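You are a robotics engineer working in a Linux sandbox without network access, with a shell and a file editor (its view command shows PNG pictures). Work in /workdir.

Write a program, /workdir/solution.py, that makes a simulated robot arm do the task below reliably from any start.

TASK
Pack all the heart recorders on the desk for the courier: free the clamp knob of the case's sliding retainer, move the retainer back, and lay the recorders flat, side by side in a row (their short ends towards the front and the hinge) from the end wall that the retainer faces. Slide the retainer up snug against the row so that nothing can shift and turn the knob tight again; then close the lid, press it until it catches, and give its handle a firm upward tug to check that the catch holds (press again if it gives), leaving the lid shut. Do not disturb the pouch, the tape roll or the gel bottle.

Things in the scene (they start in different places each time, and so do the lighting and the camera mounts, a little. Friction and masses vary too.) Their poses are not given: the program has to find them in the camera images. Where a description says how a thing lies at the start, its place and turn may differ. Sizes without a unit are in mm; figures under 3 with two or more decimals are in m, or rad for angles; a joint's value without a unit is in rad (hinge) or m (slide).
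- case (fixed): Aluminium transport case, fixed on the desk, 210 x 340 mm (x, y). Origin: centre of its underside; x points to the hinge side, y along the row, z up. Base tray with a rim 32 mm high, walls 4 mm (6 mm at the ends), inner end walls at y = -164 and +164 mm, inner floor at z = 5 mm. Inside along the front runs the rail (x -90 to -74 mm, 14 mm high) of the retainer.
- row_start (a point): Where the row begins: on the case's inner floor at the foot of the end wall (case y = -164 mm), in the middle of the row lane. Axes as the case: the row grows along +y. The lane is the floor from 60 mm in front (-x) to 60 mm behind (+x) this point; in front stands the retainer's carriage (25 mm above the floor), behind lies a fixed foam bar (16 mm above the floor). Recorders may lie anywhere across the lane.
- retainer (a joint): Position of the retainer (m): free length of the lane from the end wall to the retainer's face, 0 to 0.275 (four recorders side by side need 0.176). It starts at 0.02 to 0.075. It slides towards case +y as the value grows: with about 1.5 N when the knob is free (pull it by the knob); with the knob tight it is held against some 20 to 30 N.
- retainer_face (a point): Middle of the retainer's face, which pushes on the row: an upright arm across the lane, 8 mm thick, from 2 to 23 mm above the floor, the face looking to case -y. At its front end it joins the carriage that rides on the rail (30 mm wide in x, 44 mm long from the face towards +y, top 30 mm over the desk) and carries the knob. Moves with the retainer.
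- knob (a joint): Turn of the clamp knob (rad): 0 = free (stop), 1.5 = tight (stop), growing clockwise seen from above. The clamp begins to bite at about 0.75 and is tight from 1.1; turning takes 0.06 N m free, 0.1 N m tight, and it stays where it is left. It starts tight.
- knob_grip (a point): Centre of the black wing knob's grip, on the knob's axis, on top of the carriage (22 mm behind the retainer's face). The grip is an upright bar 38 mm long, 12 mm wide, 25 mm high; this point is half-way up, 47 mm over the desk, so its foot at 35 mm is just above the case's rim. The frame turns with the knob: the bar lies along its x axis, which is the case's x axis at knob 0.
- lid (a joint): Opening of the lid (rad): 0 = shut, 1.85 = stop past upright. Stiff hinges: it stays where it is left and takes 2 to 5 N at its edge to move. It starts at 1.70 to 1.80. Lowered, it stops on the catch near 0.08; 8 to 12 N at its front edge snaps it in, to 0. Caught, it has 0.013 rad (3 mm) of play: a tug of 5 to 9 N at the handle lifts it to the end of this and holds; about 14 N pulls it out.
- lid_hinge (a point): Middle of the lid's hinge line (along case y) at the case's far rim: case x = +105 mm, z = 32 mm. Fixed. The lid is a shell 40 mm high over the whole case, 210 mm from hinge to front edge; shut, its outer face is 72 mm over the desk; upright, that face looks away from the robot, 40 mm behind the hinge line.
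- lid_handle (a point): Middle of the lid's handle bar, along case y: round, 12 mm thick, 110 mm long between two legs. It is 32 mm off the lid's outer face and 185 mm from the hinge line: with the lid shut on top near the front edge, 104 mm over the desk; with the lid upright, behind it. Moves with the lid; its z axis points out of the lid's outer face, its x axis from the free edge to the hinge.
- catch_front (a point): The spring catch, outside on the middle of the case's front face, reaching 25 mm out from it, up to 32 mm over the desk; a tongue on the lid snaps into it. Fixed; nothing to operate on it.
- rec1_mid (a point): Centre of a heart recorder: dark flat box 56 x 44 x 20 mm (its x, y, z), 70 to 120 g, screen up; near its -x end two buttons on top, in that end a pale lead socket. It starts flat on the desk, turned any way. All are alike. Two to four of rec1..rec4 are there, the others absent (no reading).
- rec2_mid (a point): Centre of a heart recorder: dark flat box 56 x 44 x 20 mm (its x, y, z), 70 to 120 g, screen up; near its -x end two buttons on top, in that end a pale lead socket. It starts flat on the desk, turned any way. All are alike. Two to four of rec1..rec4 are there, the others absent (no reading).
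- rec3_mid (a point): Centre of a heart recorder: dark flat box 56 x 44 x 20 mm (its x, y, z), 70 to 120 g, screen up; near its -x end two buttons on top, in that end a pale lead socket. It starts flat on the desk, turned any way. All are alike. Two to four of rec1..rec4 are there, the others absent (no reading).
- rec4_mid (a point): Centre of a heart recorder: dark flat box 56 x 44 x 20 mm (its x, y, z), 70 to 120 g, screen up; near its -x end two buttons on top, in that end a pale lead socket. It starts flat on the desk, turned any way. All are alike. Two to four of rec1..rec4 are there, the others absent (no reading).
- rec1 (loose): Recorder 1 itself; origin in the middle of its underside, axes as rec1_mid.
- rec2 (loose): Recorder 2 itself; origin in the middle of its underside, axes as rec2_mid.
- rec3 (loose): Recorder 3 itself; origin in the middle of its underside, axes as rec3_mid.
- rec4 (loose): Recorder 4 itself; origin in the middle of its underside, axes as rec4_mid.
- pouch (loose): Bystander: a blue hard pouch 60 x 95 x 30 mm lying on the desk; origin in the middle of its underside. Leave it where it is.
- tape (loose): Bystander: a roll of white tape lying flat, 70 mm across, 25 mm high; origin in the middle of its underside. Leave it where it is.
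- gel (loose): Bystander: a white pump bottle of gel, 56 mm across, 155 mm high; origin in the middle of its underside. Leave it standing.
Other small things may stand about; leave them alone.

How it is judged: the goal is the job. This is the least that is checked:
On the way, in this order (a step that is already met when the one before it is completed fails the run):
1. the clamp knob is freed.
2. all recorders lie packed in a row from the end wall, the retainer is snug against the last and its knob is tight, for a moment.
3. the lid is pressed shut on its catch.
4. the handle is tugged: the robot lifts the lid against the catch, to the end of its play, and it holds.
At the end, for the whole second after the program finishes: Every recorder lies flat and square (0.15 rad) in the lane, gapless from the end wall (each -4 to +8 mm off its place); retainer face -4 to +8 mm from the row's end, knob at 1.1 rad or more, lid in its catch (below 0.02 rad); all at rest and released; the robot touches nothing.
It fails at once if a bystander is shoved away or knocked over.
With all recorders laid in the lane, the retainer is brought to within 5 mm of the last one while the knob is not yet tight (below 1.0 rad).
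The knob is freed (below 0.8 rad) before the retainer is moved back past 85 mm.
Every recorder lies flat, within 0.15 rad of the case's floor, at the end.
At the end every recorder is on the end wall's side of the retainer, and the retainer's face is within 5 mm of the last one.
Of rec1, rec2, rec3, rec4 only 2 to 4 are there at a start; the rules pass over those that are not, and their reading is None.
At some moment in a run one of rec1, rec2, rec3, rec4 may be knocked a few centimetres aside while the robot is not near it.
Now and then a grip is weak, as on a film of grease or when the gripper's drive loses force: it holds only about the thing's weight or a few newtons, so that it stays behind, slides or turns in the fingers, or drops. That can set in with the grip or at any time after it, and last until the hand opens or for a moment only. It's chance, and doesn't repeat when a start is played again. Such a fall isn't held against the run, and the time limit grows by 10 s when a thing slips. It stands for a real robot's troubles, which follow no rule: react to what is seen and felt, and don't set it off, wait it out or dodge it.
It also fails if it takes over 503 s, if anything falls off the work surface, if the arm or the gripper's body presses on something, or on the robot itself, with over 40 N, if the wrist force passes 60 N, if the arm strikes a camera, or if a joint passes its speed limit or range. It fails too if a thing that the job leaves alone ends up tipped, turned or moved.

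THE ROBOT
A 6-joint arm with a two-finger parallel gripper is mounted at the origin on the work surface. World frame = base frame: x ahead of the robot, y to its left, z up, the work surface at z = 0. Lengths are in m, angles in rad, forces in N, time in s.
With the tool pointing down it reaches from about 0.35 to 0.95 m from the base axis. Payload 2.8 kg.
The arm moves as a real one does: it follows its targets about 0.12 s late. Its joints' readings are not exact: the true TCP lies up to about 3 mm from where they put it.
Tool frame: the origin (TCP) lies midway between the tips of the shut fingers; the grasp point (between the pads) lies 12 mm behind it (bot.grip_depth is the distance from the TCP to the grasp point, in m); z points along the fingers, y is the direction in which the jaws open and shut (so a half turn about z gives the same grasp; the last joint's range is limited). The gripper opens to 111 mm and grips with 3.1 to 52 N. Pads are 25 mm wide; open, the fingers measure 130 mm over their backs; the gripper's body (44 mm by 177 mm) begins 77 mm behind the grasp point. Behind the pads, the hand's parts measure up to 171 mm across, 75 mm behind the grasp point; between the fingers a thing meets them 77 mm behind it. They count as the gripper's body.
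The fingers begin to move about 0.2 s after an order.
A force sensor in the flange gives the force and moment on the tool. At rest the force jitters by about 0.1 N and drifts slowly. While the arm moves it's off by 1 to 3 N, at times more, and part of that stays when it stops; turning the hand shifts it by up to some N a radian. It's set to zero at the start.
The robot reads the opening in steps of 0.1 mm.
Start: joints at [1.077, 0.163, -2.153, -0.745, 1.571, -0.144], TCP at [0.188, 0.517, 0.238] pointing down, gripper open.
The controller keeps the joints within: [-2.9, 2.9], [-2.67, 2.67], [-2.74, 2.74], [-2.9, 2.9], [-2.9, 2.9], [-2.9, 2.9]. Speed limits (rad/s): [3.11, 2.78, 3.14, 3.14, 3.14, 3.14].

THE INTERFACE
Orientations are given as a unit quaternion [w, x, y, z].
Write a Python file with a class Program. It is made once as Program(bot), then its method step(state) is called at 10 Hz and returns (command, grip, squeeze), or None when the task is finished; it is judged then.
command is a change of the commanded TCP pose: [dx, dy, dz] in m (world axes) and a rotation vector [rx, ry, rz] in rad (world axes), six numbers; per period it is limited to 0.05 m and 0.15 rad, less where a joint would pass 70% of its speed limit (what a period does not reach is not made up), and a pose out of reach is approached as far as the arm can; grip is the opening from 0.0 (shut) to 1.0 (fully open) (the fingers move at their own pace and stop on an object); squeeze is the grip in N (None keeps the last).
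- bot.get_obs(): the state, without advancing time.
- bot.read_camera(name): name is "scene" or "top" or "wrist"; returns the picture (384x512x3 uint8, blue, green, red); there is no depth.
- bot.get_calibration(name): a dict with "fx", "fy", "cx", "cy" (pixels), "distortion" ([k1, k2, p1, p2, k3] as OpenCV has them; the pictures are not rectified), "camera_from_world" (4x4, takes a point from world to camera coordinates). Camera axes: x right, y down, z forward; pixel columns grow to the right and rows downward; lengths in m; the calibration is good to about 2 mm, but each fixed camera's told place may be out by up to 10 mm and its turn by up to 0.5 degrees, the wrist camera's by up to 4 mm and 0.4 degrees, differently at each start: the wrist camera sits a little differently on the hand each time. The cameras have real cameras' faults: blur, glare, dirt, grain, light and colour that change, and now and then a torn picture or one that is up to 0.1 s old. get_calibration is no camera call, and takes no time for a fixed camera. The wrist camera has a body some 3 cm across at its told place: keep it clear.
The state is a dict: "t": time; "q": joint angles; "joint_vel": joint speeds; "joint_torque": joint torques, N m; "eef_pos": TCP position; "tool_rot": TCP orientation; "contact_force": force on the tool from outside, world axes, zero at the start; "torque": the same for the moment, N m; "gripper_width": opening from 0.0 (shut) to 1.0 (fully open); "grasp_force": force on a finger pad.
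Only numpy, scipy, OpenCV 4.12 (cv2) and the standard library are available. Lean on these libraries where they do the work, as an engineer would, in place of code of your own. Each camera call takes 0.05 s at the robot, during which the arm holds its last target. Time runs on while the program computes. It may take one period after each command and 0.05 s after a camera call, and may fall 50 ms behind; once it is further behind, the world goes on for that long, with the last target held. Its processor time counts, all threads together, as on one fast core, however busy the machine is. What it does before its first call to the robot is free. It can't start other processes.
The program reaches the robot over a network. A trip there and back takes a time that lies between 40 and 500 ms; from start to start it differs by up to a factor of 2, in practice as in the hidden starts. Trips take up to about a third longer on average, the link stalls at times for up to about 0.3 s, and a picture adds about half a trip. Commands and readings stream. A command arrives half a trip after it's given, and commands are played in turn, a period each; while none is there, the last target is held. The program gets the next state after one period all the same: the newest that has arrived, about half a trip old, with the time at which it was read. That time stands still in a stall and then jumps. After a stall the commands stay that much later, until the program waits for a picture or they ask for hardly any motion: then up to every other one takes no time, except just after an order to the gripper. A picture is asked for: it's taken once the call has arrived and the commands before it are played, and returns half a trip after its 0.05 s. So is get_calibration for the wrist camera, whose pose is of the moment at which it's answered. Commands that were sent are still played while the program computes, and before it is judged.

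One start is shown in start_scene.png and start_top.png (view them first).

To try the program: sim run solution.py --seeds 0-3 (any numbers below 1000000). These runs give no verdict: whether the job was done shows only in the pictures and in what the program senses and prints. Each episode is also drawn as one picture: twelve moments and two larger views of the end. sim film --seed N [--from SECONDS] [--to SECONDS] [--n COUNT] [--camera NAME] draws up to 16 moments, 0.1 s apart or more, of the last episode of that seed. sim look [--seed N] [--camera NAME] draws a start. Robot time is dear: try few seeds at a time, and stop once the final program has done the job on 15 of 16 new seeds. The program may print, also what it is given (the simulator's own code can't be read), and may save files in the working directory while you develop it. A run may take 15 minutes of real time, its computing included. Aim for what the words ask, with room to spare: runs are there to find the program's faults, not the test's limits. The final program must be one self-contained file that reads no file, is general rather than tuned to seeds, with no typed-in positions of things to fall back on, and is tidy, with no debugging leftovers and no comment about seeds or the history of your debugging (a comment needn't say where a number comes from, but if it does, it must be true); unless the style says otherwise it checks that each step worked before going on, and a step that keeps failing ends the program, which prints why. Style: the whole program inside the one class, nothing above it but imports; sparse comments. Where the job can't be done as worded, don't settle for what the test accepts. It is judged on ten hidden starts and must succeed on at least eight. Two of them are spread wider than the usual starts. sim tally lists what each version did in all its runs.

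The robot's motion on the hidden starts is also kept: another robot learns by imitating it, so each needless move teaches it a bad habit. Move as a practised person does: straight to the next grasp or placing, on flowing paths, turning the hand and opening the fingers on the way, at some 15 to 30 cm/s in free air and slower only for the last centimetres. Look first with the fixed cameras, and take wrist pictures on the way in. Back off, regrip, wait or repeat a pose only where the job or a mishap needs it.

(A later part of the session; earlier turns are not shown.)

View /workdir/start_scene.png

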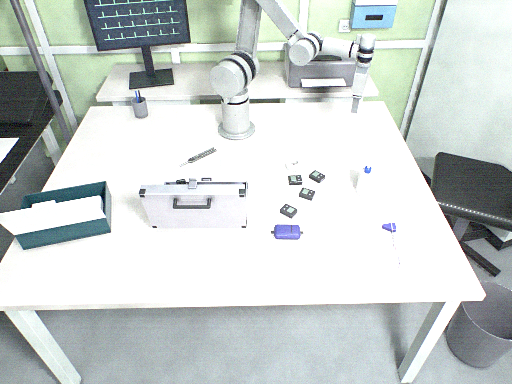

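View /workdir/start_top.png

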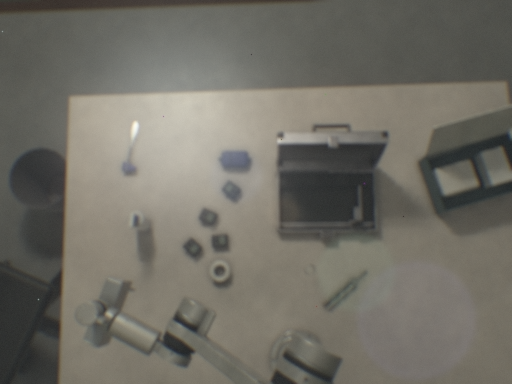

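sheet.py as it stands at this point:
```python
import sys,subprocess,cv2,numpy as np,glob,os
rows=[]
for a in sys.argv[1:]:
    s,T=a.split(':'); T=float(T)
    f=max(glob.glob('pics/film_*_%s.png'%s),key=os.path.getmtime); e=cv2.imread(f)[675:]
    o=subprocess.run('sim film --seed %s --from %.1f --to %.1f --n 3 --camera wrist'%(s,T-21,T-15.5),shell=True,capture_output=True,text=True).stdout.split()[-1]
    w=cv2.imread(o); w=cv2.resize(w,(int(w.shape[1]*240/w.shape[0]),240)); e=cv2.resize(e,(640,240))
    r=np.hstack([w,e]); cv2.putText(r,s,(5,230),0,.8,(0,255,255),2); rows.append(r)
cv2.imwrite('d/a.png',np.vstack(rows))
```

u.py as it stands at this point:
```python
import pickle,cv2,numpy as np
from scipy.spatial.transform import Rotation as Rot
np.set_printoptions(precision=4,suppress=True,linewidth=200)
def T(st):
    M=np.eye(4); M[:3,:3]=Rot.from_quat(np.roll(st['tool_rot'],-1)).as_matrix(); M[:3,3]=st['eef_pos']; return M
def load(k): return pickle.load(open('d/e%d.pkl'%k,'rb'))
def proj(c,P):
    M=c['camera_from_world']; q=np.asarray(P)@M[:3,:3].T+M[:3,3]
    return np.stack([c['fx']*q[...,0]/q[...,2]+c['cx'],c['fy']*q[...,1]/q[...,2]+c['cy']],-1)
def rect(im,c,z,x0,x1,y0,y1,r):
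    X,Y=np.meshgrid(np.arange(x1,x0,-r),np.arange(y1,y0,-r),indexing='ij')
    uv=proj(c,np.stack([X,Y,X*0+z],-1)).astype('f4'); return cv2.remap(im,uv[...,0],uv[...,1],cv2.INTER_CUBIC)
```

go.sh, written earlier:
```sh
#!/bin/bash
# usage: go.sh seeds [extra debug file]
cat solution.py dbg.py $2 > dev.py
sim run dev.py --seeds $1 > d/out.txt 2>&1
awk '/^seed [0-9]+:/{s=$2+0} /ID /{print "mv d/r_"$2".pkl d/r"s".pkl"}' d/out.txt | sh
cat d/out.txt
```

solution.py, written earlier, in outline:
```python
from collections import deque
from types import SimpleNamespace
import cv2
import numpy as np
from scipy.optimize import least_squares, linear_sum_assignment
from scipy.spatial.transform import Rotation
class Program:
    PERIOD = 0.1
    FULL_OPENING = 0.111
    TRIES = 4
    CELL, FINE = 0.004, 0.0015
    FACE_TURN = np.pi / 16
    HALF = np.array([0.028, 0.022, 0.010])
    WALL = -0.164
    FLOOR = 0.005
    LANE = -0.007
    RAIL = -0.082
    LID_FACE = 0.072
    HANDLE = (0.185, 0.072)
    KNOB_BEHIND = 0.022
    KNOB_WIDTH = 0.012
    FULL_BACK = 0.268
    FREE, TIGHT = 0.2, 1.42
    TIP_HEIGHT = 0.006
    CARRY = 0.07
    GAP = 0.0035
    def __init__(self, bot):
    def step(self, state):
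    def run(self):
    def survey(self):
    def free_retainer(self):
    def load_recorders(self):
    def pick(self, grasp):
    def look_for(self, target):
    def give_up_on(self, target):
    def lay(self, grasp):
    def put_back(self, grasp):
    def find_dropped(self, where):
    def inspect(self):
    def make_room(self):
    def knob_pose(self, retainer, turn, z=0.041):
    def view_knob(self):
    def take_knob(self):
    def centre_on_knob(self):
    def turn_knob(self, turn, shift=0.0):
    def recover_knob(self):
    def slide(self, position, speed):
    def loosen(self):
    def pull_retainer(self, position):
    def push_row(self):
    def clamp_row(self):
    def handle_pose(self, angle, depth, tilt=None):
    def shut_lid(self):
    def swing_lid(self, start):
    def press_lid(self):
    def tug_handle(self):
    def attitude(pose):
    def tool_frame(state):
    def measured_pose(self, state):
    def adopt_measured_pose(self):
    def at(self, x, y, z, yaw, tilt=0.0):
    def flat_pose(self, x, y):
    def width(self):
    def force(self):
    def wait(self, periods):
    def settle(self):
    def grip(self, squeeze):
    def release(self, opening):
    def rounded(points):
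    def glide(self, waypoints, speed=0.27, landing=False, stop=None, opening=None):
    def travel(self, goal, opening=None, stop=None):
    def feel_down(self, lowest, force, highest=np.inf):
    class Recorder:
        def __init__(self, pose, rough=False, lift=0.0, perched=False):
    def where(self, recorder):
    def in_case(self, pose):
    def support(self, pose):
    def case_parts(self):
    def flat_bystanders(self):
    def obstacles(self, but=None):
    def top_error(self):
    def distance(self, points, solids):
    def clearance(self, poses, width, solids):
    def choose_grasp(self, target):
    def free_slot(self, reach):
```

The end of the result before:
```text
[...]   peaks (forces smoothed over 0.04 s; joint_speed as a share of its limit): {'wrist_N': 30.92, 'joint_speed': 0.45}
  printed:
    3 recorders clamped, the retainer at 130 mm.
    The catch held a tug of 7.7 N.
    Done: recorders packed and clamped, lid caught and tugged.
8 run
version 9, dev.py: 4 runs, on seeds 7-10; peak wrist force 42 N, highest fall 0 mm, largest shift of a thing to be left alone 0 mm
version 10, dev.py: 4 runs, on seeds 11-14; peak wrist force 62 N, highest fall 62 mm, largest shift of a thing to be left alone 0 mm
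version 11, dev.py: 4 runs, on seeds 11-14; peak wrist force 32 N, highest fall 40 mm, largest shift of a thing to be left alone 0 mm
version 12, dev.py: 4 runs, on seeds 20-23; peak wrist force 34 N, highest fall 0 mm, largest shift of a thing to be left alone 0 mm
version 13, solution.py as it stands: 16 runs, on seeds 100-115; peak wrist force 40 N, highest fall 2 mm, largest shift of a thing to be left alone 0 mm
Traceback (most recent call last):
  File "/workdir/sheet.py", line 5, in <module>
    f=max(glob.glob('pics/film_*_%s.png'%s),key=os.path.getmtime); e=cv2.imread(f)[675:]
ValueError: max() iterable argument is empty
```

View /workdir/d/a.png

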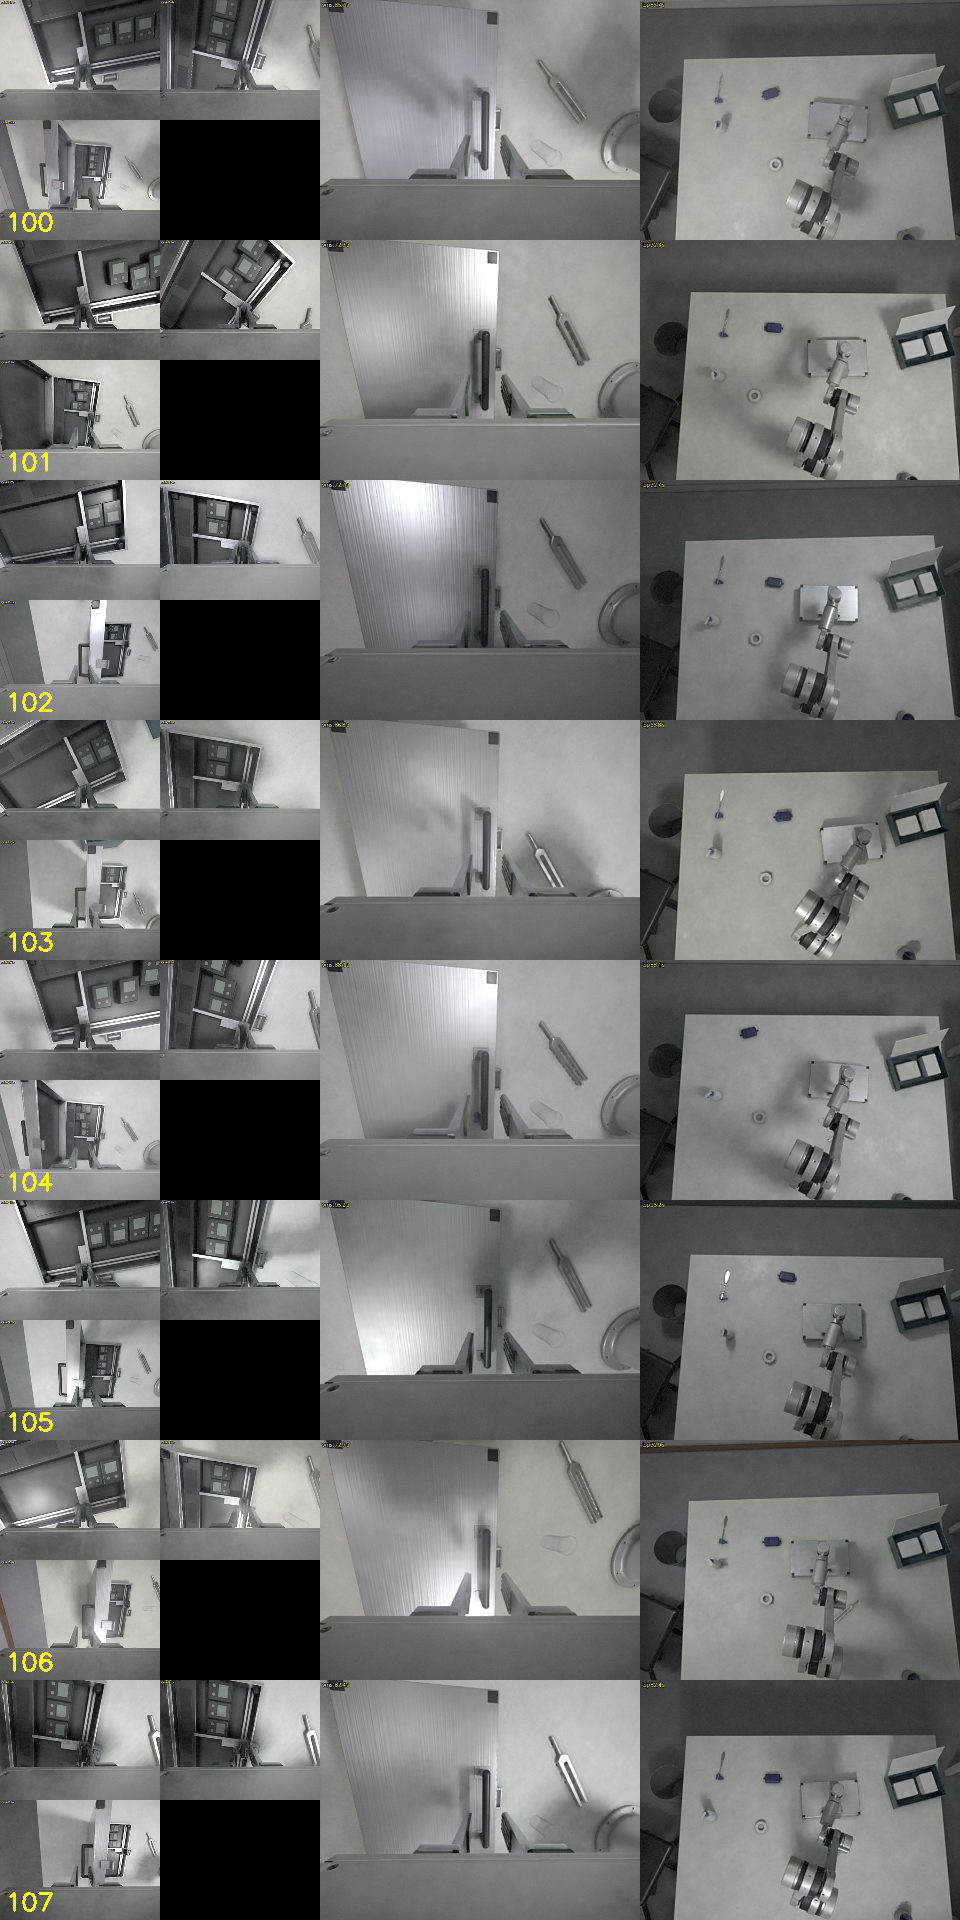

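```bash
cd /workdir && ls pics | grep -E '_1(0[89]|1[0-5])\.png'; python3 sheet.py 108:65.9 109:92.2 111:81.8 112:83 113:77.4 114:89.4 115:85.4; cp d/a.png d/sheet2.png
cat > surv.py <<'E'

_Dbg = Program
class Program(_Dbg):
    def free_retainer(s):
        raise RuntimeError('survey only'); yield
E
./go.sh 110-110 surv.py; python3 - <<'E'
from u import *
log,pics,k=pickle.load(open('d/r110.pkl','rb')); print(k['case'],k['gel'],k['tape'],k['pouch'],[p[0] for p in pics])
cv2.imwrite('d/a.png',np.hstack([cv2.resize(p[1],None,fx=1.8,fy=1.8) for p in pics[:2]]))
E
```

View /workdir/d/a.png

View /workdir/d/sheet2.png

```text
film_70_108.png
film_70_109.png
film_70_111.png
film_70_112.png
film_70_113.png
film_70_114.png
film_70_115.png
part_10_109.png
part_9_108.png
seed 110: ran (4.33 s, 0.46 s of it while the program computed)
  peaks (forces smoothed over 0.04 s; joint_speed as a share of its limit): {'wrist_N': 0.03, 'joint_speed': 0.0}
  printed:
    ID 8802
    Stopped: no recorder is to be seen on the desk
1 run
[ 0.516 -0.042  0.015] [0.444 0.588 0.   ] [0.336 0.248 0.   ] [0.728 0.224 0.   ] ['top', 'scene', 'wrist']
```

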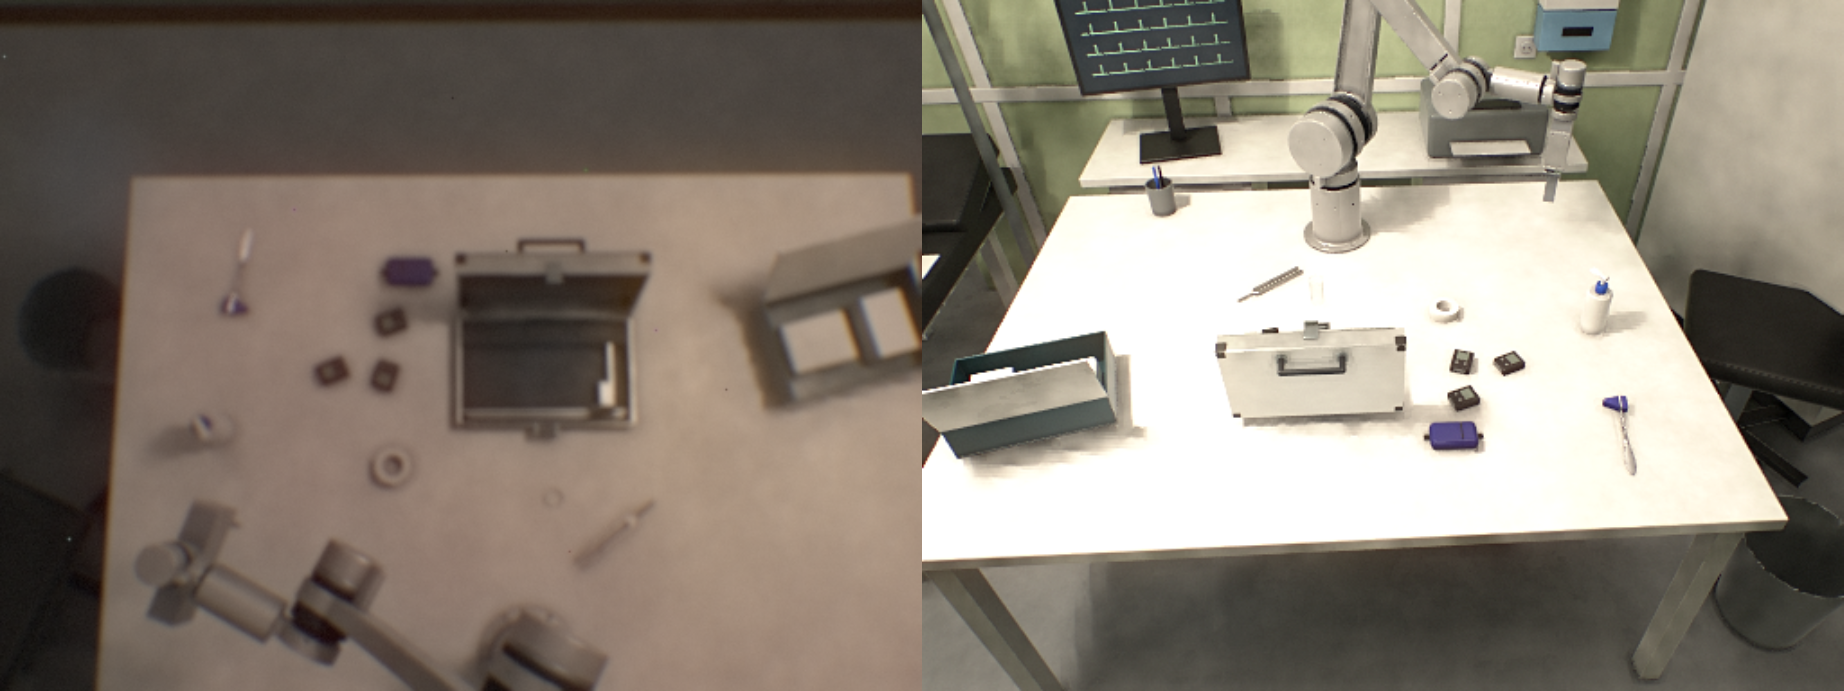

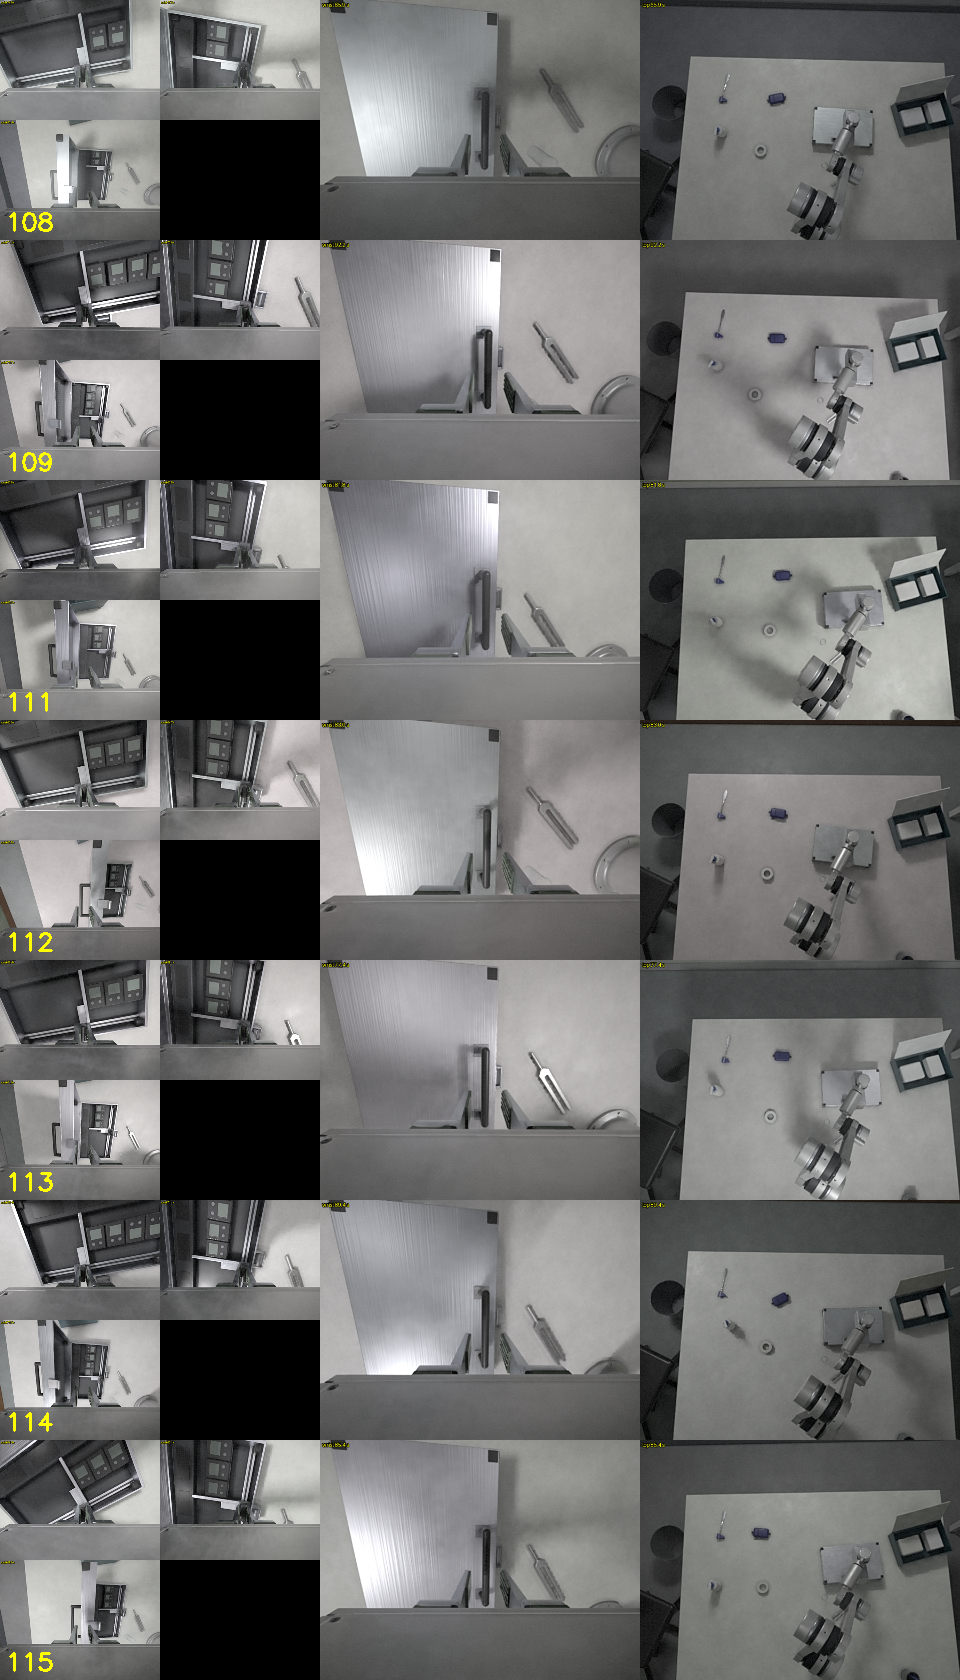

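```bash
cd /workdir && cat grab.py t10.py; ls d | head -80; python3 - <<'E'
from u import *
log,pics,k=pickle.load(open('d/r110.pkl','rb')); print(k.keys())
E
```

```text
import pickle, os
class Program:
    def __init__(s, bot):
        s.bot=bot
    def step(s, st):
        b=s.bot
        o={'st':st}
        for n in ['top','scene','wrist']:
            o[n]=[b.read_camera(n)]
            if n!='wrist': o[n+'_c']=b.get_calibration(n)
        pickle.dump(o,open('/workdir/d/h%d.pkl'%os.getpid(),'wb'))
        print('ID',os.getpid())
        return None
from u import *
import solution, time, sys
class Bot:
    def __init__(s,o): s.o=o
    def get_obs(s): return s.o['st']
    def read_camera(s,n): return s.o[n][0]
    def get_calibration(s,n): return pickle.loads(pickle.dumps(s.o[n+'_c']))
N=[3,3,2,2,3,3,2,4,3,3,3,4,3,3,2,3,2,3,2,2,3,4,4,2,4,4,4,2,3,2]
for k in range(30):
    o=pickle.load(open('d/s%d.pkl'%k,'rb')); p=solution.Program(Bot(o)); p.state=o['st']; p.adopt_measured_pose(); t=time.process_time(); p.survey(); t=time.process_time()-t
    g=p.look(); 
    try:
        while 1: next(g)
    except StopIteration as e: v=e.value
    d=[]
    for r in p.find_recorders(v,[.48,.35],.18):
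        m=min(p.loose,key=lambda x:np.linalg.norm((x.pose-r.pose)[:2])); e=r.pose-m.pose; d.append('(%.0f %.0f %.2f%s)'%(e[0]*1e3,e[1]*1e3,(e[2]+1.57)%3.14-1.57,' P'*int(r.perched)))
    print(k,p.count==N[k],p.case,'%.3f'%p.retainer,p.gel[:2],p.tape[:2],p.pouch,'%.2f'%t,[round(float(p.choose_grasp(r).cost),1) for r in p.loose],*d)
S.pkl
a.png
b.png
e2.pkl
e3.pkl
e4.pkl
e5.pkl
g0_877.pkl
g1_879.pkl
o.txt
out.txt
out2.txt
r0.pkl
r1.pkl
r10.pkl
r11.pkl
r110.pkl
r12.pkl
r13.pkl
r14.pkl
r20.pkl
r21.pkl
r22.pkl
r23.pkl
r4.pkl
r5.pkl
r7.pkl
r8.pkl
r9.pkl
rows.png
s0.pkl
s1.pkl
s10.pkl
s11.pkl
s12.pkl
s13.pkl
s14.pkl
s15.pkl
s16.pkl
s17.pkl
s18.pkl
s19.pkl
s2.pkl
s20.pkl
s21.pkl
s22.pkl
s23.pkl
s24.pkl
s25.pkl
s26.pkl
s27.pkl
s28.pkl
s29.pkl
s3.pkl
s4.pkl
s5.pkl
s6.pkl
s7.pkl
s8.pkl
s9.pkl
sheet2.png
sol_v9.py
x_10950.pkl
x_11865.pkl
dict_keys(['lens', 'lag', 'mount', 'case', 'case_from_top', 'retainer', 'pouch', 'tape', 'gel', 'count'])
```

```bash
cd /workdir && sed -i "s/if n!='wrist': o/o/" grab.py && sim run grab.py --seeds 100-139 > d/out3.txt 2>&1; awk '/^seed [0-9]+:/{s=$2+0} /ID /{print "mv d/h"$2".pkl d/s"s".pkl"}' d/out3.txt | sh; cat > t17.py <<'E'
from u import *
import solution, sys
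class Bot:
    def __init__(s,o): s.o=o
    def get_obs(s): return s.o['st']
    def read_camera(s,n): return s.o[n][0]
    def get_calibration(s,n): return pickle.loads(pickle.dumps(s.o[n+'_c']))
def get(k):
    o=pickle.load(open('d/s%d.pkl'%k,'rb')); p=solution.Program(Bot(o)); p.state=o['st']; p.adopt_measured_pose()
    try: p.survey()
    except RuntimeError as e: print(k,e)
    return p,o
if __name__=='__main__':
  for k in list(range(30))+list(range(100,140)):
    p,o=get(k); top,scene=p.fixed_view('top'),p.fixed_view('scene')
    cells=p.desk_cells(); yaws=np.arange(12)*np.pi/12
    paint = lambda half: lambda q: 0.3 * p.in_box(q, [0.013, 0.013]) - p.in_box(q, half)
    a=p.scan(p.flatten(top, cells, 0.018), paint([0.028, 0.022]), 0.04, yaws).max(0); b=p.spread(p.scan(p.flatten(scene, cells, 0.012), paint([0.031, 0.025]), 0.044, yaws).max(0))
    sc=np.maximum((a+b)/2,np.minimum(a-.085,b+.25)); bl=p.blue_spots(top,cells,.02)
    sc[p.in_box(p.relative(p.case_from_top, cells) - [0.04, 0, 0], [0.17, 0.18])]=0; sc[np.abs(np.linalg.norm(cells, axis=-1) - 0.57) > 0.3] = 0
    for known in [p.pouch,p.tape,p.gel]: sc[np.linalg.norm(cells[..., :2] - known[:2], axis=-1) < 0.025] = 0
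    print(k,p.count,*['[%.2f a%.2f b%.2f bl%.2f]'%(sc[i],a[i],b[i],bl[i]) if sc[i]>.835 else '(%.2f a%.2f b%.2f bl%.2f @%.2f,%.2f)'%(sc[i],a[i],b[i],bl[i],*cells[i][:2]) for i in p.peaks(sc,cells,.76,.045)])
E
python3 t17.py
```

```text
0 3 [0.89 a0.92 b0.87 bl0.02] [0.88 a0.89 b0.87 bl0.00] [0.88 a0.94 b0.82 bl0.01]
1 3 [0.90 a0.93 b0.86 bl0.00] [0.87 a0.90 b0.84 bl0.02] [0.87 a0.91 b0.83 bl0.00]
2 2 [0.93 a0.94 b0.92 bl0.00] [0.92 a0.92 b0.92 bl0.01] (0.76 a0.82 b0.71 bl0.00 @0.43,0.55)
3 2 [0.92 a0.92 b0.92 bl0.01] [0.91 a0.89 b0.92 bl0.00] (0.77 a0.73 b0.81 bl0.11 @0.66,0.56)
4 3 [0.92 a0.96 b0.89 bl0.02] [0.91 a0.95 b0.86 bl0.00] [0.90 a0.94 b0.86 bl0.00] (0.82 a0.83 b0.81 bl0.29 @0.66,0.56)
5 3 [0.93 a0.95 b0.90 bl0.00] [0.92 a0.94 b0.89 bl0.00] [0.91 a0.94 b0.88 bl0.01] (0.79 a0.76 b0.82 bl0.25 @0.67,0.56) (0.79 a0.84 b0.74 bl0.00 @0.45,0.48)
6 2 [0.92 a0.96 b0.88 bl0.00] [0.90 a0.95 b0.85 bl0.00] [0.84 a0.87 b0.81 bl0.28]
7 4 [0.93 a0.93 b0.93 bl0.00] [0.92 a0.92 b0.92 bl0.01] [0.90 a0.92 b0.89 bl0.01] [0.89 a0.91 b0.88 bl0.00] [0.84 a0.84 b0.84 bl0.20]
8 3 [0.93 a0.96 b0.90 bl0.03] [0.92 a0.93 b0.91 bl0.00] [0.88 a0.91 b0.86 bl0.01]
9 3 [0.92 a0.93 b0.91 bl0.02] [0.91 a0.94 b0.88 bl0.01] [0.90 a0.93 b0.87 bl0.02] (0.80 a0.85 b0.76 bl0.00 @0.42,0.53)
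10 3 [0.91 a0.94 b0.89 bl0.00] [0.90 a0.93 b0.87 bl0.00] [0.88 a0.93 b0.82 bl0.06] (0.79 a0.79 b0.79 bl0.00 @0.43,0.54)
11 4 [0.93 a0.94 b0.92 bl0.01] [0.93 a0.96 b0.89 bl0.01] [0.92 a0.97 b0.87 bl0.00] [0.90 a0.94 b0.85 bl0.01] [0.84 a0.87 b0.82 bl0.26]
12 3 [0.92 a0.93 b0.91 bl0.01] [0.91 a0.93 b0.89 bl0.02] [0.91 a0.92 b0.90 bl0.02]
13 3 [0.94 a0.93 b0.94 bl0.01] [0.93 a0.94 b0.92 bl0.03] [0.93 a0.93 b0.92 bl0.02] (0.81 a0.85 b0.76 bl0.02 @0.44,0.57)
14 2 [0.94 a0.94 b0.94 bl0.00] [0.94 a0.93 b0.95 bl0.00] (0.82 a0.80 b0.84 bl0.20 @0.65,0.58)
15 3 [0.94 a0.95 b0.93 bl0.00] [0.93 a0.95 b0.92 bl0.00] [0.91 a0.94 b0.88 bl0.00] (0.76 a0.68 b0.85 bl0.10 @0.65,0.58)
16 2 [0.89 a0.91 b0.87 bl0.03] [0.87 a0.88 b0.86 bl0.02] (0.81 a0.88 b0.74 bl0.30 @0.66,0.56)
17 3 [0.91 a0.94 b0.89 bl0.02] [0.90 a0.92 b0.89 bl0.00] [0.89 a0.90 b0.88 bl0.00] (0.76 a0.73 b0.80 bl0.33 @0.66,0.57)
18 2 [0.93 a0.93 b0.92 bl0.00] [0.89 a0.94 b0.84 bl0.01]
19 2 [0.92 a0.94 b0.90 bl0.00] [0.91 a0.93 b0.89 bl0.00] (0.76 a0.83 b0.69 bl0.00 @0.45,0.64)
20 3 [0.93 a0.95 b0.90 bl0.01] [0.92 a0.93 b0.90 bl0.01] [0.90 a0.93 b0.87 bl0.01] [0.85 a0.87 b0.82 bl0.38]
21 4 [0.94 a0.95 b0.93 bl0.00] [0.93 a0.92 b0.94 bl0.00] [0.93 a0.92 b0.93 bl0.00] [0.92 a0.93 b0.91 bl0.01]
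22 4 [0.93 a0.92 b0.93 bl0.01] [0.92 a0.91 b0.92 bl0.03] [0.91 a0.91 b0.92 bl0.02] [0.90 a0.90 b0.91 bl0.00] (0.76 a0.80 b0.73 bl0.00 @0.41,0.54)
23 2 [0.93 a0.95 b0.92 bl0.01] [0.92 a0.93 b0.91 bl0.00] (0.82 a0.81 b0.83 bl0.28 @0.66,0.56)
24 4 [0.93 a0.93 b0.92 bl0.02] [0.92 a0.95 b0.90 bl0.00] [0.92 a0.94 b0.90 bl0.00] [0.91 a0.93 b0.90 bl0.00] (0.78 a0.76 b0.80 bl0.27 @0.65,0.58)
25 4 [0.91 a0.93 b0.90 bl0.00] [0.91 a0.92 b0.90 bl0.00] [0.90 a0.90 b0.90 bl0.00] [0.90 a0.90 b0.89 bl0.00] [0.86 a0.88 b0.84 bl0.23]
26 4 [0.94 a0.96 b0.93 bl0.00] [0.91 a0.94 b0.88 bl0.02] [0.90 a0.91 b0.89 bl0.00] [0.89 a0.92 b0.86 bl0.00] (0.80 a0.80 b0.81 bl0.29 @0.66,0.57)
27 2 [0.93 a0.91 b0.94 bl0.00] [0.92 a0.92 b0.92 bl0.00] (0.77 a0.79 b0.76 bl0.00 @0.26,-0.36)
28 3 [0.91 a0.92 b0.90 bl0.01] [0.90 a0.91 b0.90 bl0.03] [0.90 a0.91 b0.88 bl0.02] (0.77 a0.69 b0.84 bl0.17 @0.65,0.58)
29 2 [0.92 a0.93 b0.91 bl0.01] [0.92 a0.93 b0.91 bl0.00]
100 4 [0.89 a0.93 b0.86 bl0.01] [0.88 a0.89 b0.86 bl0.00] [0.87 a0.90 b0.84 bl0.01] [0.86 a0.95 b0.74 bl0.01] (0.78 a0.87 b0.62 bl0.35 @0.67,0.55)
101 3 [0.93 a0.96 b0.91 bl0.00] [0.92 a0.95 b0.89 bl0.00] [0.91 a0.94 b0.88 bl0.01] (0.79 a0.73 b0.85 bl0.34 @0.66,0.56)
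102 2 [0.93 a0.95 b0.92 bl0.00] [0.93 a0.94 b0.92 bl0.01]
103 2 [0.85 a0.94 b0.64 bl0.01] [0.84 a0.93 b0.59 bl0.00]
104 4 [0.92 a0.93 b0.90 bl0.01] [0.92 a0.95 b0.88 bl0.00] [0.91 a0.93 b0.90 bl0.00] [0.90 a0.91 b0.89 bl0.00] (0.79 a0.85 b0.72 bl0.00 @0.28,-0.04)
105 4 [0.92 a0.91 b0.93 bl0.00] [0.90 a0.92 b0.89 bl0.00] [0.89 a0.86 b0.92 bl0.01] [0.88 a0.93 b0.84 bl0.01]
106 2 [0.92 a0.94 b0.91 bl0.01] [0.87 a0.93 b0.81 bl0.00] (0.81 a0.82 b0.81 bl0.34 @0.67,0.56) (0.77 a0.80 b0.73 bl0.03 @0.53,0.57)
107 3 [0.93 a0.95 b0.91 bl0.00] [0.92 a0.96 b0.88 bl0.00] [0.91 a0.93 b0.89 bl0.01] [0.85 a0.87 b0.83 bl0.35]
108 2 [0.94 a0.94 b0.93 bl0.00] [0.93 a0.94 b0.93 bl0.00] [0.86 a0.89 b0.84 bl0.20]
109 4 [0.87 a0.87 b0.88 bl0.00] [0.87 a0.89 b0.84 bl0.00] [0.87 a0.94 b0.79 bl0.02] [0.85 a0.93 b0.72 bl0.00] (0.82 a0.84 b0.79 bl0.29 @0.67,0.56)
110 no recorder is to be seen on the desk
110 0 (0.78 a0.87 b0.53 bl0.00 @0.51,0.27)
111 3 [0.93 a0.94 b0.91 bl0.02] [0.92 a0.93 b0.90 bl0.00] [0.91 a0.93 b0.89 bl0.00] [0.86 a0.85 b0.87 bl0.30]
112 3 [0.90 a0.91 b0.89 bl0.01] [0.89 a0.88 b0.89 bl0.00] [0.89 a0.87 b0.90 bl0.00]
113 3 [0.92 a0.95 b0.88 bl0.00] [0.91 a0.95 b0.87 bl0.00] [0.88 a0.95 b0.81 bl0.00]
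114 4 [0.92 a0.93 b0.91 bl0.00] [0.91 a0.91 b0.92 bl0.00] [0.91 a0.92 b0.90 bl0.00] [0.90 a0.91 b0.89 bl0.00] (0.82 a0.85 b0.80 bl0.19 @0.66,0.56)
115 3 [0.92 a0.90 b0.94 bl0.01] [0.92 a0.91 b0.92 bl0.02] [0.91 a0.89 b0.93 bl0.03] [0.84 a0.86 b0.81 bl0.24]
116 4 [0.92 a0.96 b0.88 bl0.00] [0.92 a0.96 b0.88 bl0.03] [0.92 a0.95 b0.89 bl0.02] [0.92 a0.95 b0.89 bl0.02] (0.80 a0.82 b0.78 bl0.02 @0.53,0.55)
117 4 [0.93 a0.93 b0.92 bl0.00] [0.92 a0.93 b0.92 bl0.00] [0.92 a0.92 b0.92 bl0.00] [0.90 a0.91 b0.90 bl0.00] (0.78 a0.71 b0.86 bl0.17 @0.65,0.58)
118 2 [0.90 a0.94 b0.86 bl0.02] [0.87 a0.90 b0.85 bl0.04]
119 4 [0.93 a0.95 b0.91 bl0.00] [0.92 a0.95 b0.89 bl0.00] [0.92 a0.96 b0.88 bl0.00] [0.91 a0.96 b0.87 bl0.00] (0.77 a0.77 b0.77 bl0.00 @0.38,0.49)
120 3 [0.92 a0.95 b0.90 bl0.01] [0.92 a0.94 b0.90 bl0.00] [0.91 a0.95 b0.87 bl0.02] [0.86 a0.86 b0.86 bl0.35]
121 4 [0.90 a0.90 b0.91 bl0.00] [0.90 a0.87 b0.94 bl0.00] [0.88 a0.88 b0.89 bl0.00] [0.86 a0.92 b0.80 bl0.14]
122 4 [0.88 a0.89 b0.87 bl0.03] [0.87 a0.84 b0.90 bl0.00] [0.87 a0.86 b0.87 bl0.00] [0.86 a0.90 b0.82 bl0.04]
123 2 [0.93 a0.93 b0.93 bl0.00] [0.93 a0.93 b0.92 bl0.00] (0.76 a0.77 b0.76 bl0.00 @0.36,0.53)
124 3 [0.93 a0.95 b0.91 bl0.00] [0.92 a0.96 b0.89 bl0.00] [0.92 a0.95 b0.90 bl0.00] (0.78 a0.82 b0.74 bl0.00 @0.40,0.68)
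125 4 [0.93 a0.94 b0.91 bl0.02] [0.92 a0.94 b0.91 bl0.00] [0.91 a0.92 b0.89 bl0.02] [0.89 a0.91 b0.88 bl0.02] (0.82 a0.84 b0.81 bl0.26 @0.66,0.56) (0.79 a0.82 b0.76 bl0.01 @0.47,0.57)
126 4 [0.94 a0.95 b0.93 bl0.00] [0.93 a0.95 b0.91 bl0.00] [0.93 a0.94 b0.91 bl0.00] [0.93 a0.93 b0.92 bl0.00] [0.85 a0.87 b0.82 bl0.27]
127 4 [0.93 a0.93 b0.93 bl0.02] [0.93 a0.92 b0.93 bl0.00] [0.93 a0.93 b0.93 bl0.00] [0.91 a0.92 b0.90 bl0.01]
128 4 [0.92 a0.95 b0.90 bl0.01] [0.92 a0.95 b0.89 bl0.00] [0.91 a0.95 b0.88 bl0.03] [0.90 a0.93 b0.88 bl0.02]
129 3 [0.93 a0.95 b0.92 bl0.00] [0.92 a0.95 b0.90 bl0.00] [0.90 a0.91 b0.89 bl0.00] (0.78 a0.72 b0.84 bl0.35 @0.66,0.57)
130 2 [0.91 a0.93 b0.88 bl0.00] [0.89 a0.90 b0.87 bl0.01]
131 4 [0.92 a0.94 b0.91 bl0.01] [0.92 a0.96 b0.88 bl0.00] [0.92 a0.95 b0.89 bl0.01] [0.89 a0.94 b0.83 bl0.00] (0.81 a0.85 b0.78 bl0.33 @0.66,0.57)
132 3 [0.93 a0.92 b0.93 bl0.02] [0.92 a0.92 b0.91 bl0.00] [0.92 a0.95 b0.88 bl0.00]
133 2 [0.93 a0.94 b0.92 bl0.00] [0.91 a0.94 b0.88 bl0.00] (0.78 a0.80 b0.76 bl0.00 @0.43,0.47)
134 4 [0.93 a0.94 b0.93 bl0.03] [0.92 a0.94 b0.90 bl0.01] [0.92 a0.94 b0.90 bl0.00] [0.92 a0.94 b0.89 bl0.06] [0.85 a0.87 b0.83 bl0.24]
135 3 [0.90 a0.92 b0.89 bl0.00] [0.90 a0.92 b0.88 bl0.02] [0.90 a0.93 b0.86 bl0.00] [0.86 a0.85 b0.87 bl0.25]
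136 4 [0.92 a0.95 b0.88 bl0.00] [0.90 a0.94 b0.87 bl0.00] [0.88 a0.91 b0.84 bl0.00] [0.84 a0.92 b0.66 bl0.01]
137 2 [0.92 a0.92 b0.93 bl0.00] [0.92 a0.91 b0.92 bl0.00] (0.82 a0.80 b0.83 bl0.20 @0.65,0.58)
138 4 [0.92 a0.92 b0.92 bl0.00] [0.92 a0.93 b0.91 bl0.02] [0.92 a0.93 b0.91 bl0.01] [0.91 a0.92 b0.90 bl0.00] (0.80 a0.77 b0.82 bl0.20 @0.66,0.56)
139 4 [0.91 a0.91 b0.92 bl0.01] [0.91 a0.90 b0.93 bl0.02] [0.90 a0.90 b0.91 bl0.02] [0.90 a0.90 b0.90 bl0.02] [0.85 a0.85 b0.84 bl0.25]
```

```bash
cd /workdir && cat > t18.py <<'E'
from t17 import *
for k in list(range(30))+list(range(100,140)):
    p,o=get(k); top,scene=p.fixed_view('top'),p.fixed_view('scene')
    cells=p.desk_cells(); yaws=np.arange(12)*np.pi/12
    paint = lambda half: lambda q: 0.3 * p.in_box(q, [0.013, 0.013]) - p.in_box(q, half)
    a=p.scan(p.flatten(top, cells, 0.018), paint([0.028, 0.022]), 0.04, yaws).max(0); b=p.scan(p.flatten(scene, cells, 0.012), paint([0.031, 0.025]), 0.044, yaws).max(0)
    a[p.in_box(p.relative(p.case_from_top, cells) - [0.04, 0, 0], [0.17, 0.18])]=0; a[np.abs(np.linalg.norm(cells, axis=-1) - 0.57) > 0.3] = 0
    n=15; A,B=(np.maximum(x-.65,0).astype('f4')**2 for x in (a,b))
    m=cv2.matchTemplate(np.pad(B,n),A,cv2.TM_CCORR); i=np.array(np.unravel_index(m.argmax(),m.shape))-n
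    m2=m.copy(); m2[max(0,i[0]+n-5):i[0]+n+6,max(0,i[1]+n-5):i[1]+n+6]=0
    b2=cv2.dilate(np.roll(b,-i,(0,1)),cv2.getStructuringElement(cv2.MORPH_ELLIPSE,(7,7)))
    sc=(a+b2)/2; bl=p.blue_spots(top,cells,.02)
    for known in [p.pouch,p.tape,p.gel]: sc[np.linalg.norm(cells[..., :2] - known[:2], axis=-1) < 0.025] = 0
    print(k,i*4,'%.2f'%(m2.max()/m.max()),p.count,*['[%.2f b%.2f bl%.2f]'%(sc[j],b2[j],bl[j]) if sc[j]>.835 and bl[j]<.16 else '(%.2f bl%.2f)'%(sc[j],bl[j]) for j in p.peaks(sc,cells,.74,.045)])
E
python3 t18.py
```

```text
0 [-20   8] 0.37 3 [0.90 b0.85 bl0.01] [0.89 b0.87 bl0.02] [0.88 b0.87 bl0.00] (0.76 bl0.00)
1 [ 28 -16] 0.00 3 [0.92 b0.91 bl0.00] [0.90 b0.87 bl0.01] [0.89 b0.86 bl0.01]
2 [-4  8] 0.00 2 [0.93 b0.92 bl0.00] [0.92 b0.92 bl0.01] (0.76 bl0.00)
3 [16  8] 0.00 2 [0.92 b0.92 bl0.01] [0.91 b0.92 bl0.00] (0.77 bl0.06)
4 [-4  0] 0.01 3 [0.92 b0.89 bl0.02] [0.91 b0.86 bl0.00] [0.90 b0.86 bl0.00] (0.82 bl0.29)
5 [ 0 -4] 0.01 3 [0.93 b0.90 bl0.00] [0.92 b0.89 bl0.00] [0.91 b0.88 bl0.01] (0.79 bl0.25) (0.79 bl0.00)
6 [12  4] 0.02 2 [0.92 b0.88 bl0.00] [0.90 b0.85 bl0.00] (0.84 bl0.28)
7 [-4 12] 0.19 4 [0.93 b0.93 bl0.00] [0.92 b0.92 bl0.01] [0.90 b0.89 bl0.01] [0.89 b0.88 bl0.00] (0.84 bl0.20)
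8 [24  0] 0.01 3 [0.93 b0.90 bl0.03] [0.92 b0.91 bl0.00] [0.89 b0.86 bl0.00]
9 [-8  4] 0.02 3 [0.92 b0.91 bl0.02] [0.91 b0.88 bl0.01] [0.90 b0.87 bl0.02] (0.80 bl0.00)
10 [16  8] 0.02 3 [0.91 b0.89 bl0.00] [0.90 b0.87 bl0.00] [0.88 b0.82 bl0.06] (0.78 bl0.00)
11 [12 -8] 0.03 4 [0.93 b0.92 bl0.01] [0.93 b0.89 bl0.01] [0.92 b0.87 bl0.00] [0.90 b0.85 bl0.01] (0.84 bl0.26)
12 [ 20 -12] 0.00 3 [0.92 b0.91 bl0.01] [0.91 b0.91 bl0.02] [0.91 b0.89 bl0.02] (0.75 bl0.00) (0.75 bl0.00)
13 [-4 -4] 0.02 3 [0.94 b0.94 bl0.01] [0.93 b0.92 bl0.03] [0.93 b0.92 bl0.02] (0.79 bl0.02)
14 [ 8 -4] 0.00 2 [0.94 b0.94 bl0.00] [0.94 b0.95 bl0.00] (0.82 bl0.20)
15 [12 -4] 0.28 3 [0.94 b0.93 bl0.00] [0.93 b0.92 bl0.00] [0.91 b0.88 bl0.00] (0.75 bl0.10)
16 [24 20] 0.01 2 [0.92 b0.89 bl0.02] [0.91 b0.89 bl0.02] (0.86 bl0.30)
17 [ 28 -12] 0.30 3 [0.93 b0.90 bl0.00] [0.92 b0.90 bl0.02] [0.90 b0.88 bl0.00] (0.79 bl0.34)
18 [20  4] 0.01 2 [0.93 b0.92 bl0.00] [0.89 b0.84 bl0.01]
19 [-16  -8] 0.01 2 [0.92 b0.90 bl0.00] [0.91 b0.89 bl0.00] (0.75 bl0.00)
20 [16  8] 0.02 3 [0.93 b0.90 bl0.01] [0.92 b0.90 bl0.01] [0.90 b0.87 bl0.01] (0.86 bl0.38)
21 [ -8 -12] 0.01 4 [0.94 b0.93 bl0.00] [0.93 b0.94 bl0.00] [0.93 b0.93 bl0.00] [0.92 b0.91 bl0.01] (0.74 bl0.00)
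22 [-4 12] 0.01 4 [0.93 b0.93 bl0.01] [0.92 b0.92 bl0.03] [0.91 b0.92 bl0.02] [0.90 b0.91 bl0.00] (0.76 bl0.00)
23 [ 4 12] 0.02 2 [0.93 b0.92 bl0.01] [0.92 b0.91 bl0.00] (0.82 bl0.28)
24 [ 20 -12] 0.24 4 [0.93 b0.92 bl0.02] [0.92 b0.90 bl0.00] [0.92 b0.90 bl0.00] [0.91 b0.90 bl0.00] (0.79 bl0.27) (0.78 bl0.00)
25 [24  4] 0.01 4 [0.91 b0.90 bl0.00] [0.91 b0.90 bl0.00] [0.91 b0.90 bl0.00] [0.90 b0.90 bl0.00] (0.87 bl0.26)
26 [20  0] 0.34 4 [0.94 b0.93 bl0.00] [0.91 b0.88 bl0.02] [0.90 b0.89 bl0.00] [0.89 b0.86 bl0.00] (0.80 bl0.29)
27 [16 12] 0.02 2 [0.93 b0.94 bl0.00] [0.92 b0.92 bl0.00] (0.78 bl0.00) (0.75 bl0.00)
28 [12  0] 0.02 3 [0.91 b0.90 bl0.01] [0.90 b0.90 bl0.03] [0.90 b0.88 bl0.02] (0.77 bl0.17)
29 [24 -4] 0.01 2 [0.93 b0.92 bl0.00] [0.93 b0.92 bl0.00] (0.77 bl0.14)
100 [ 8 24] 0.11 4 [0.89 b0.86 bl0.01] [0.88 b0.86 bl0.00] [0.87 b0.79 bl0.01] [0.87 b0.84 bl0.01] (0.77 bl0.35) (0.75 bl0.00)
101 [8 0] 0.01 3 [0.93 b0.91 bl0.00] [0.92 b0.89 bl0.00] [0.91 b0.88 bl0.01] (0.78 bl0.34)
102 [-12  -8] 0.00 2 [0.93 b0.92 bl0.00] [0.93 b0.92 bl0.01] (0.75 bl0.00)
103 [ 20 -32] 0.01 2 [0.85 b0.77 bl0.01] (0.83 bl0.00) (0.77 bl0.00)
104 [28 -4] 0.18 4 [0.94 b0.91 bl0.00] [0.94 b0.92 bl0.00] [0.92 b0.90 bl0.00] [0.92 b0.89 bl0.00] (0.78 bl0.00) (0.75 bl0.00)
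105 [-24 -16] 0.02 4 [0.93 b0.93 bl0.00] [0.93 b0.91 bl0.00] [0.93 b0.93 bl0.01] [0.92 b0.93 bl0.00] (0.74 bl0.00)
106 [-4  4] 0.02 2 [0.92 b0.91 bl0.01] [0.87 b0.81 bl0.00] (0.81 bl0.34) (0.76 bl0.03)
107 [16  8] 0.03 3 [0.93 b0.91 bl0.00] [0.92 b0.88 bl0.00] [0.91 b0.89 bl0.01] (0.85 bl0.35)
108 [-4 12] 0.01 2 [0.94 b0.93 bl0.00] [0.93 b0.93 bl0.00] (0.86 bl0.20)
109 [16 32] 0.11 4 [0.92 b0.90 bl0.01] [0.91 b0.88 bl0.00] [0.91 b0.87 bl0.04] [0.90 b0.85 bl0.00] (0.85 bl0.33)
110 no recorder is to be seen on the desk
110 [48  4] 0.25 0 [0.93 b0.92 bl0.00] [0.93 b0.93 bl0.02] [0.88 b0.88 bl0.00] (0.80 bl0.18)
111 [ 4 16] 0.00 3 [0.93 b0.91 bl0.02] [0.92 b0.90 bl0.00] [0.91 b0.89 bl0.00] (0.86 bl0.30)
112 [ 12 -20] 0.03 3 [0.90 b0.89 bl0.01] [0.89 b0.89 bl0.00] [0.89 b0.90 bl0.00]
113 [-8 -8] 0.09 3 [0.92 b0.88 bl0.00] [0.91 b0.87 bl0.00] [0.88 b0.81 bl0.00]
114 [ 4 28] 0.00 4 [0.92 b0.92 bl0.00] [0.91 b0.92 bl0.00] [0.91 b0.91 bl0.00] [0.91 b0.91 bl0.00] (0.85 bl0.21)
115 [ 20 -16] 0.01 3 [0.93 b0.94 bl0.03] [0.92 b0.94 bl0.01] [0.92 b0.92 bl0.02] (0.84 bl0.24)
116 [12 -8] 0.09 4 [0.92 b0.88 bl0.00] [0.92 b0.88 bl0.03] [0.92 b0.89 bl0.02] [0.92 b0.89 bl0.02] (0.80 bl0.02)
117 [ 0 -8] 0.00 4 [0.93 b0.92 bl0.00] [0.92 b0.92 bl0.00] [0.92 b0.92 bl0.00] [0.90 b0.90 bl0.00] (0.78 bl0.17)
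118 [ 4 -8] 0.01 2 [0.90 b0.86 bl0.02] [0.87 b0.85 bl0.04]
119 [-12 -16] 0.00 4 [0.93 b0.91 bl0.00] [0.92 b0.89 bl0.00] [0.92 b0.88 bl0.00] [0.91 b0.87 bl0.00]
120 [12  8] 0.04 3 [0.92 b0.90 bl0.01] [0.92 b0.90 bl0.00] [0.91 b0.87 bl0.02] (0.86 bl0.35)
121 [16 24] 0.00 4 [0.92 b0.94 bl0.00] [0.92 b0.92 bl0.00] [0.91 b0.93 bl0.00] [0.87 b0.83 bl0.14]
122 [32  8] 0.00 4 [0.93 b0.96 bl0.01] [0.93 b0.93 bl0.02] [0.93 b0.92 bl0.02] [0.91 b0.89 bl0.00]
123 [-8 -4] 0.01 2 [0.93 b0.93 bl0.00] [0.93 b0.92 bl0.00] (0.76 bl0.00)
124 [-16  16] 0.29 3 [0.93 b0.91 bl0.00] [0.93 b0.89 bl0.00] [0.92 b0.90 bl0.00] (0.78 bl0.00)
125 [20 -8] 0.05 4 [0.93 b0.91 bl0.02] [0.92 b0.91 bl0.00] [0.91 b0.89 bl0.02] [0.90 b0.88 bl0.02] (0.82 bl0.26) (0.80 bl0.01) (0.75 bl0.00)
126 [ 8 20] 0.01 4 [0.94 b0.93 bl0.00] [0.93 b0.91 bl0.00] [0.93 b0.91 bl0.00] [0.93 b0.92 bl0.00] (0.86 bl0.27)
127 [-20  -8] 0.00 4 [0.93 b0.93 bl0.02] [0.93 b0.93 bl0.00] [0.93 b0.93 bl0.00] [0.91 b0.90 bl0.01]
128 [12  8] 0.00 4 [0.92 b0.90 bl0.01] [0.92 b0.89 bl0.00] [0.91 b0.88 bl0.03] [0.90 b0.88 bl0.02] (0.75 bl0.25)
129 [ 16 -12] 0.00 3 [0.93 b0.92 bl0.00] [0.92 b0.90 bl0.00] [0.90 b0.89 bl0.00] (0.79 bl0.35)
130 [-8 -8] 0.01 2 [0.91 b0.88 bl0.00] [0.89 b0.87 bl0.01]
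131 [24  4] 0.16 4 [0.93 b0.90 bl0.00] [0.92 b0.91 bl0.01] [0.92 b0.89 bl0.00] [0.89 b0.83 bl0.00] (0.82 bl0.33)
132 [0 4] 0.01 3 [0.93 b0.93 bl0.02] [0.92 b0.91 bl0.00] [0.92 b0.88 bl0.00]
133 [16  0] 0.01 2 [0.93 b0.92 bl0.00] [0.91 b0.88 bl0.00] (0.78 bl0.00)
134 [ 4 16] 0.01 4 [0.93 b0.93 bl0.03] [0.92 b0.90 bl0.01] [0.92 b0.90 bl0.00] [0.92 b0.89 bl0.06] (0.85 bl0.24) (0.74 bl0.01)
135 [12 16] 0.01 3 [0.90 b0.89 bl0.00] [0.90 b0.88 bl0.02] [0.90 b0.86 bl0.00] (0.86 bl0.25) (0.74 bl0.00)
136 [  8 -20] 0.01 4 [0.92 b0.88 bl0.00] [0.90 b0.87 bl0.00] [0.88 b0.84 bl0.00] (0.79 bl0.01)
137 [  0 -12] 0.00 2 [0.92 b0.93 bl0.00] [0.92 b0.92 bl0.00] (0.82 bl0.20)
138 [-4  8] 0.01 4 [0.92 b0.92 bl0.00] [0.92 b0.91 bl0.02] [0.92 b0.91 bl0.01] [0.91 b0.90 bl0.00] (0.80 bl0.20)
139 [-8 12] 0.14 4 [0.91 b0.92 bl0.01] [0.91 b0.93 bl0.02] [0.90 b0.91 bl0.02] [0.90 b0.90 bl0.02] (0.85 bl0.25) (0.75 bl0.00)
```

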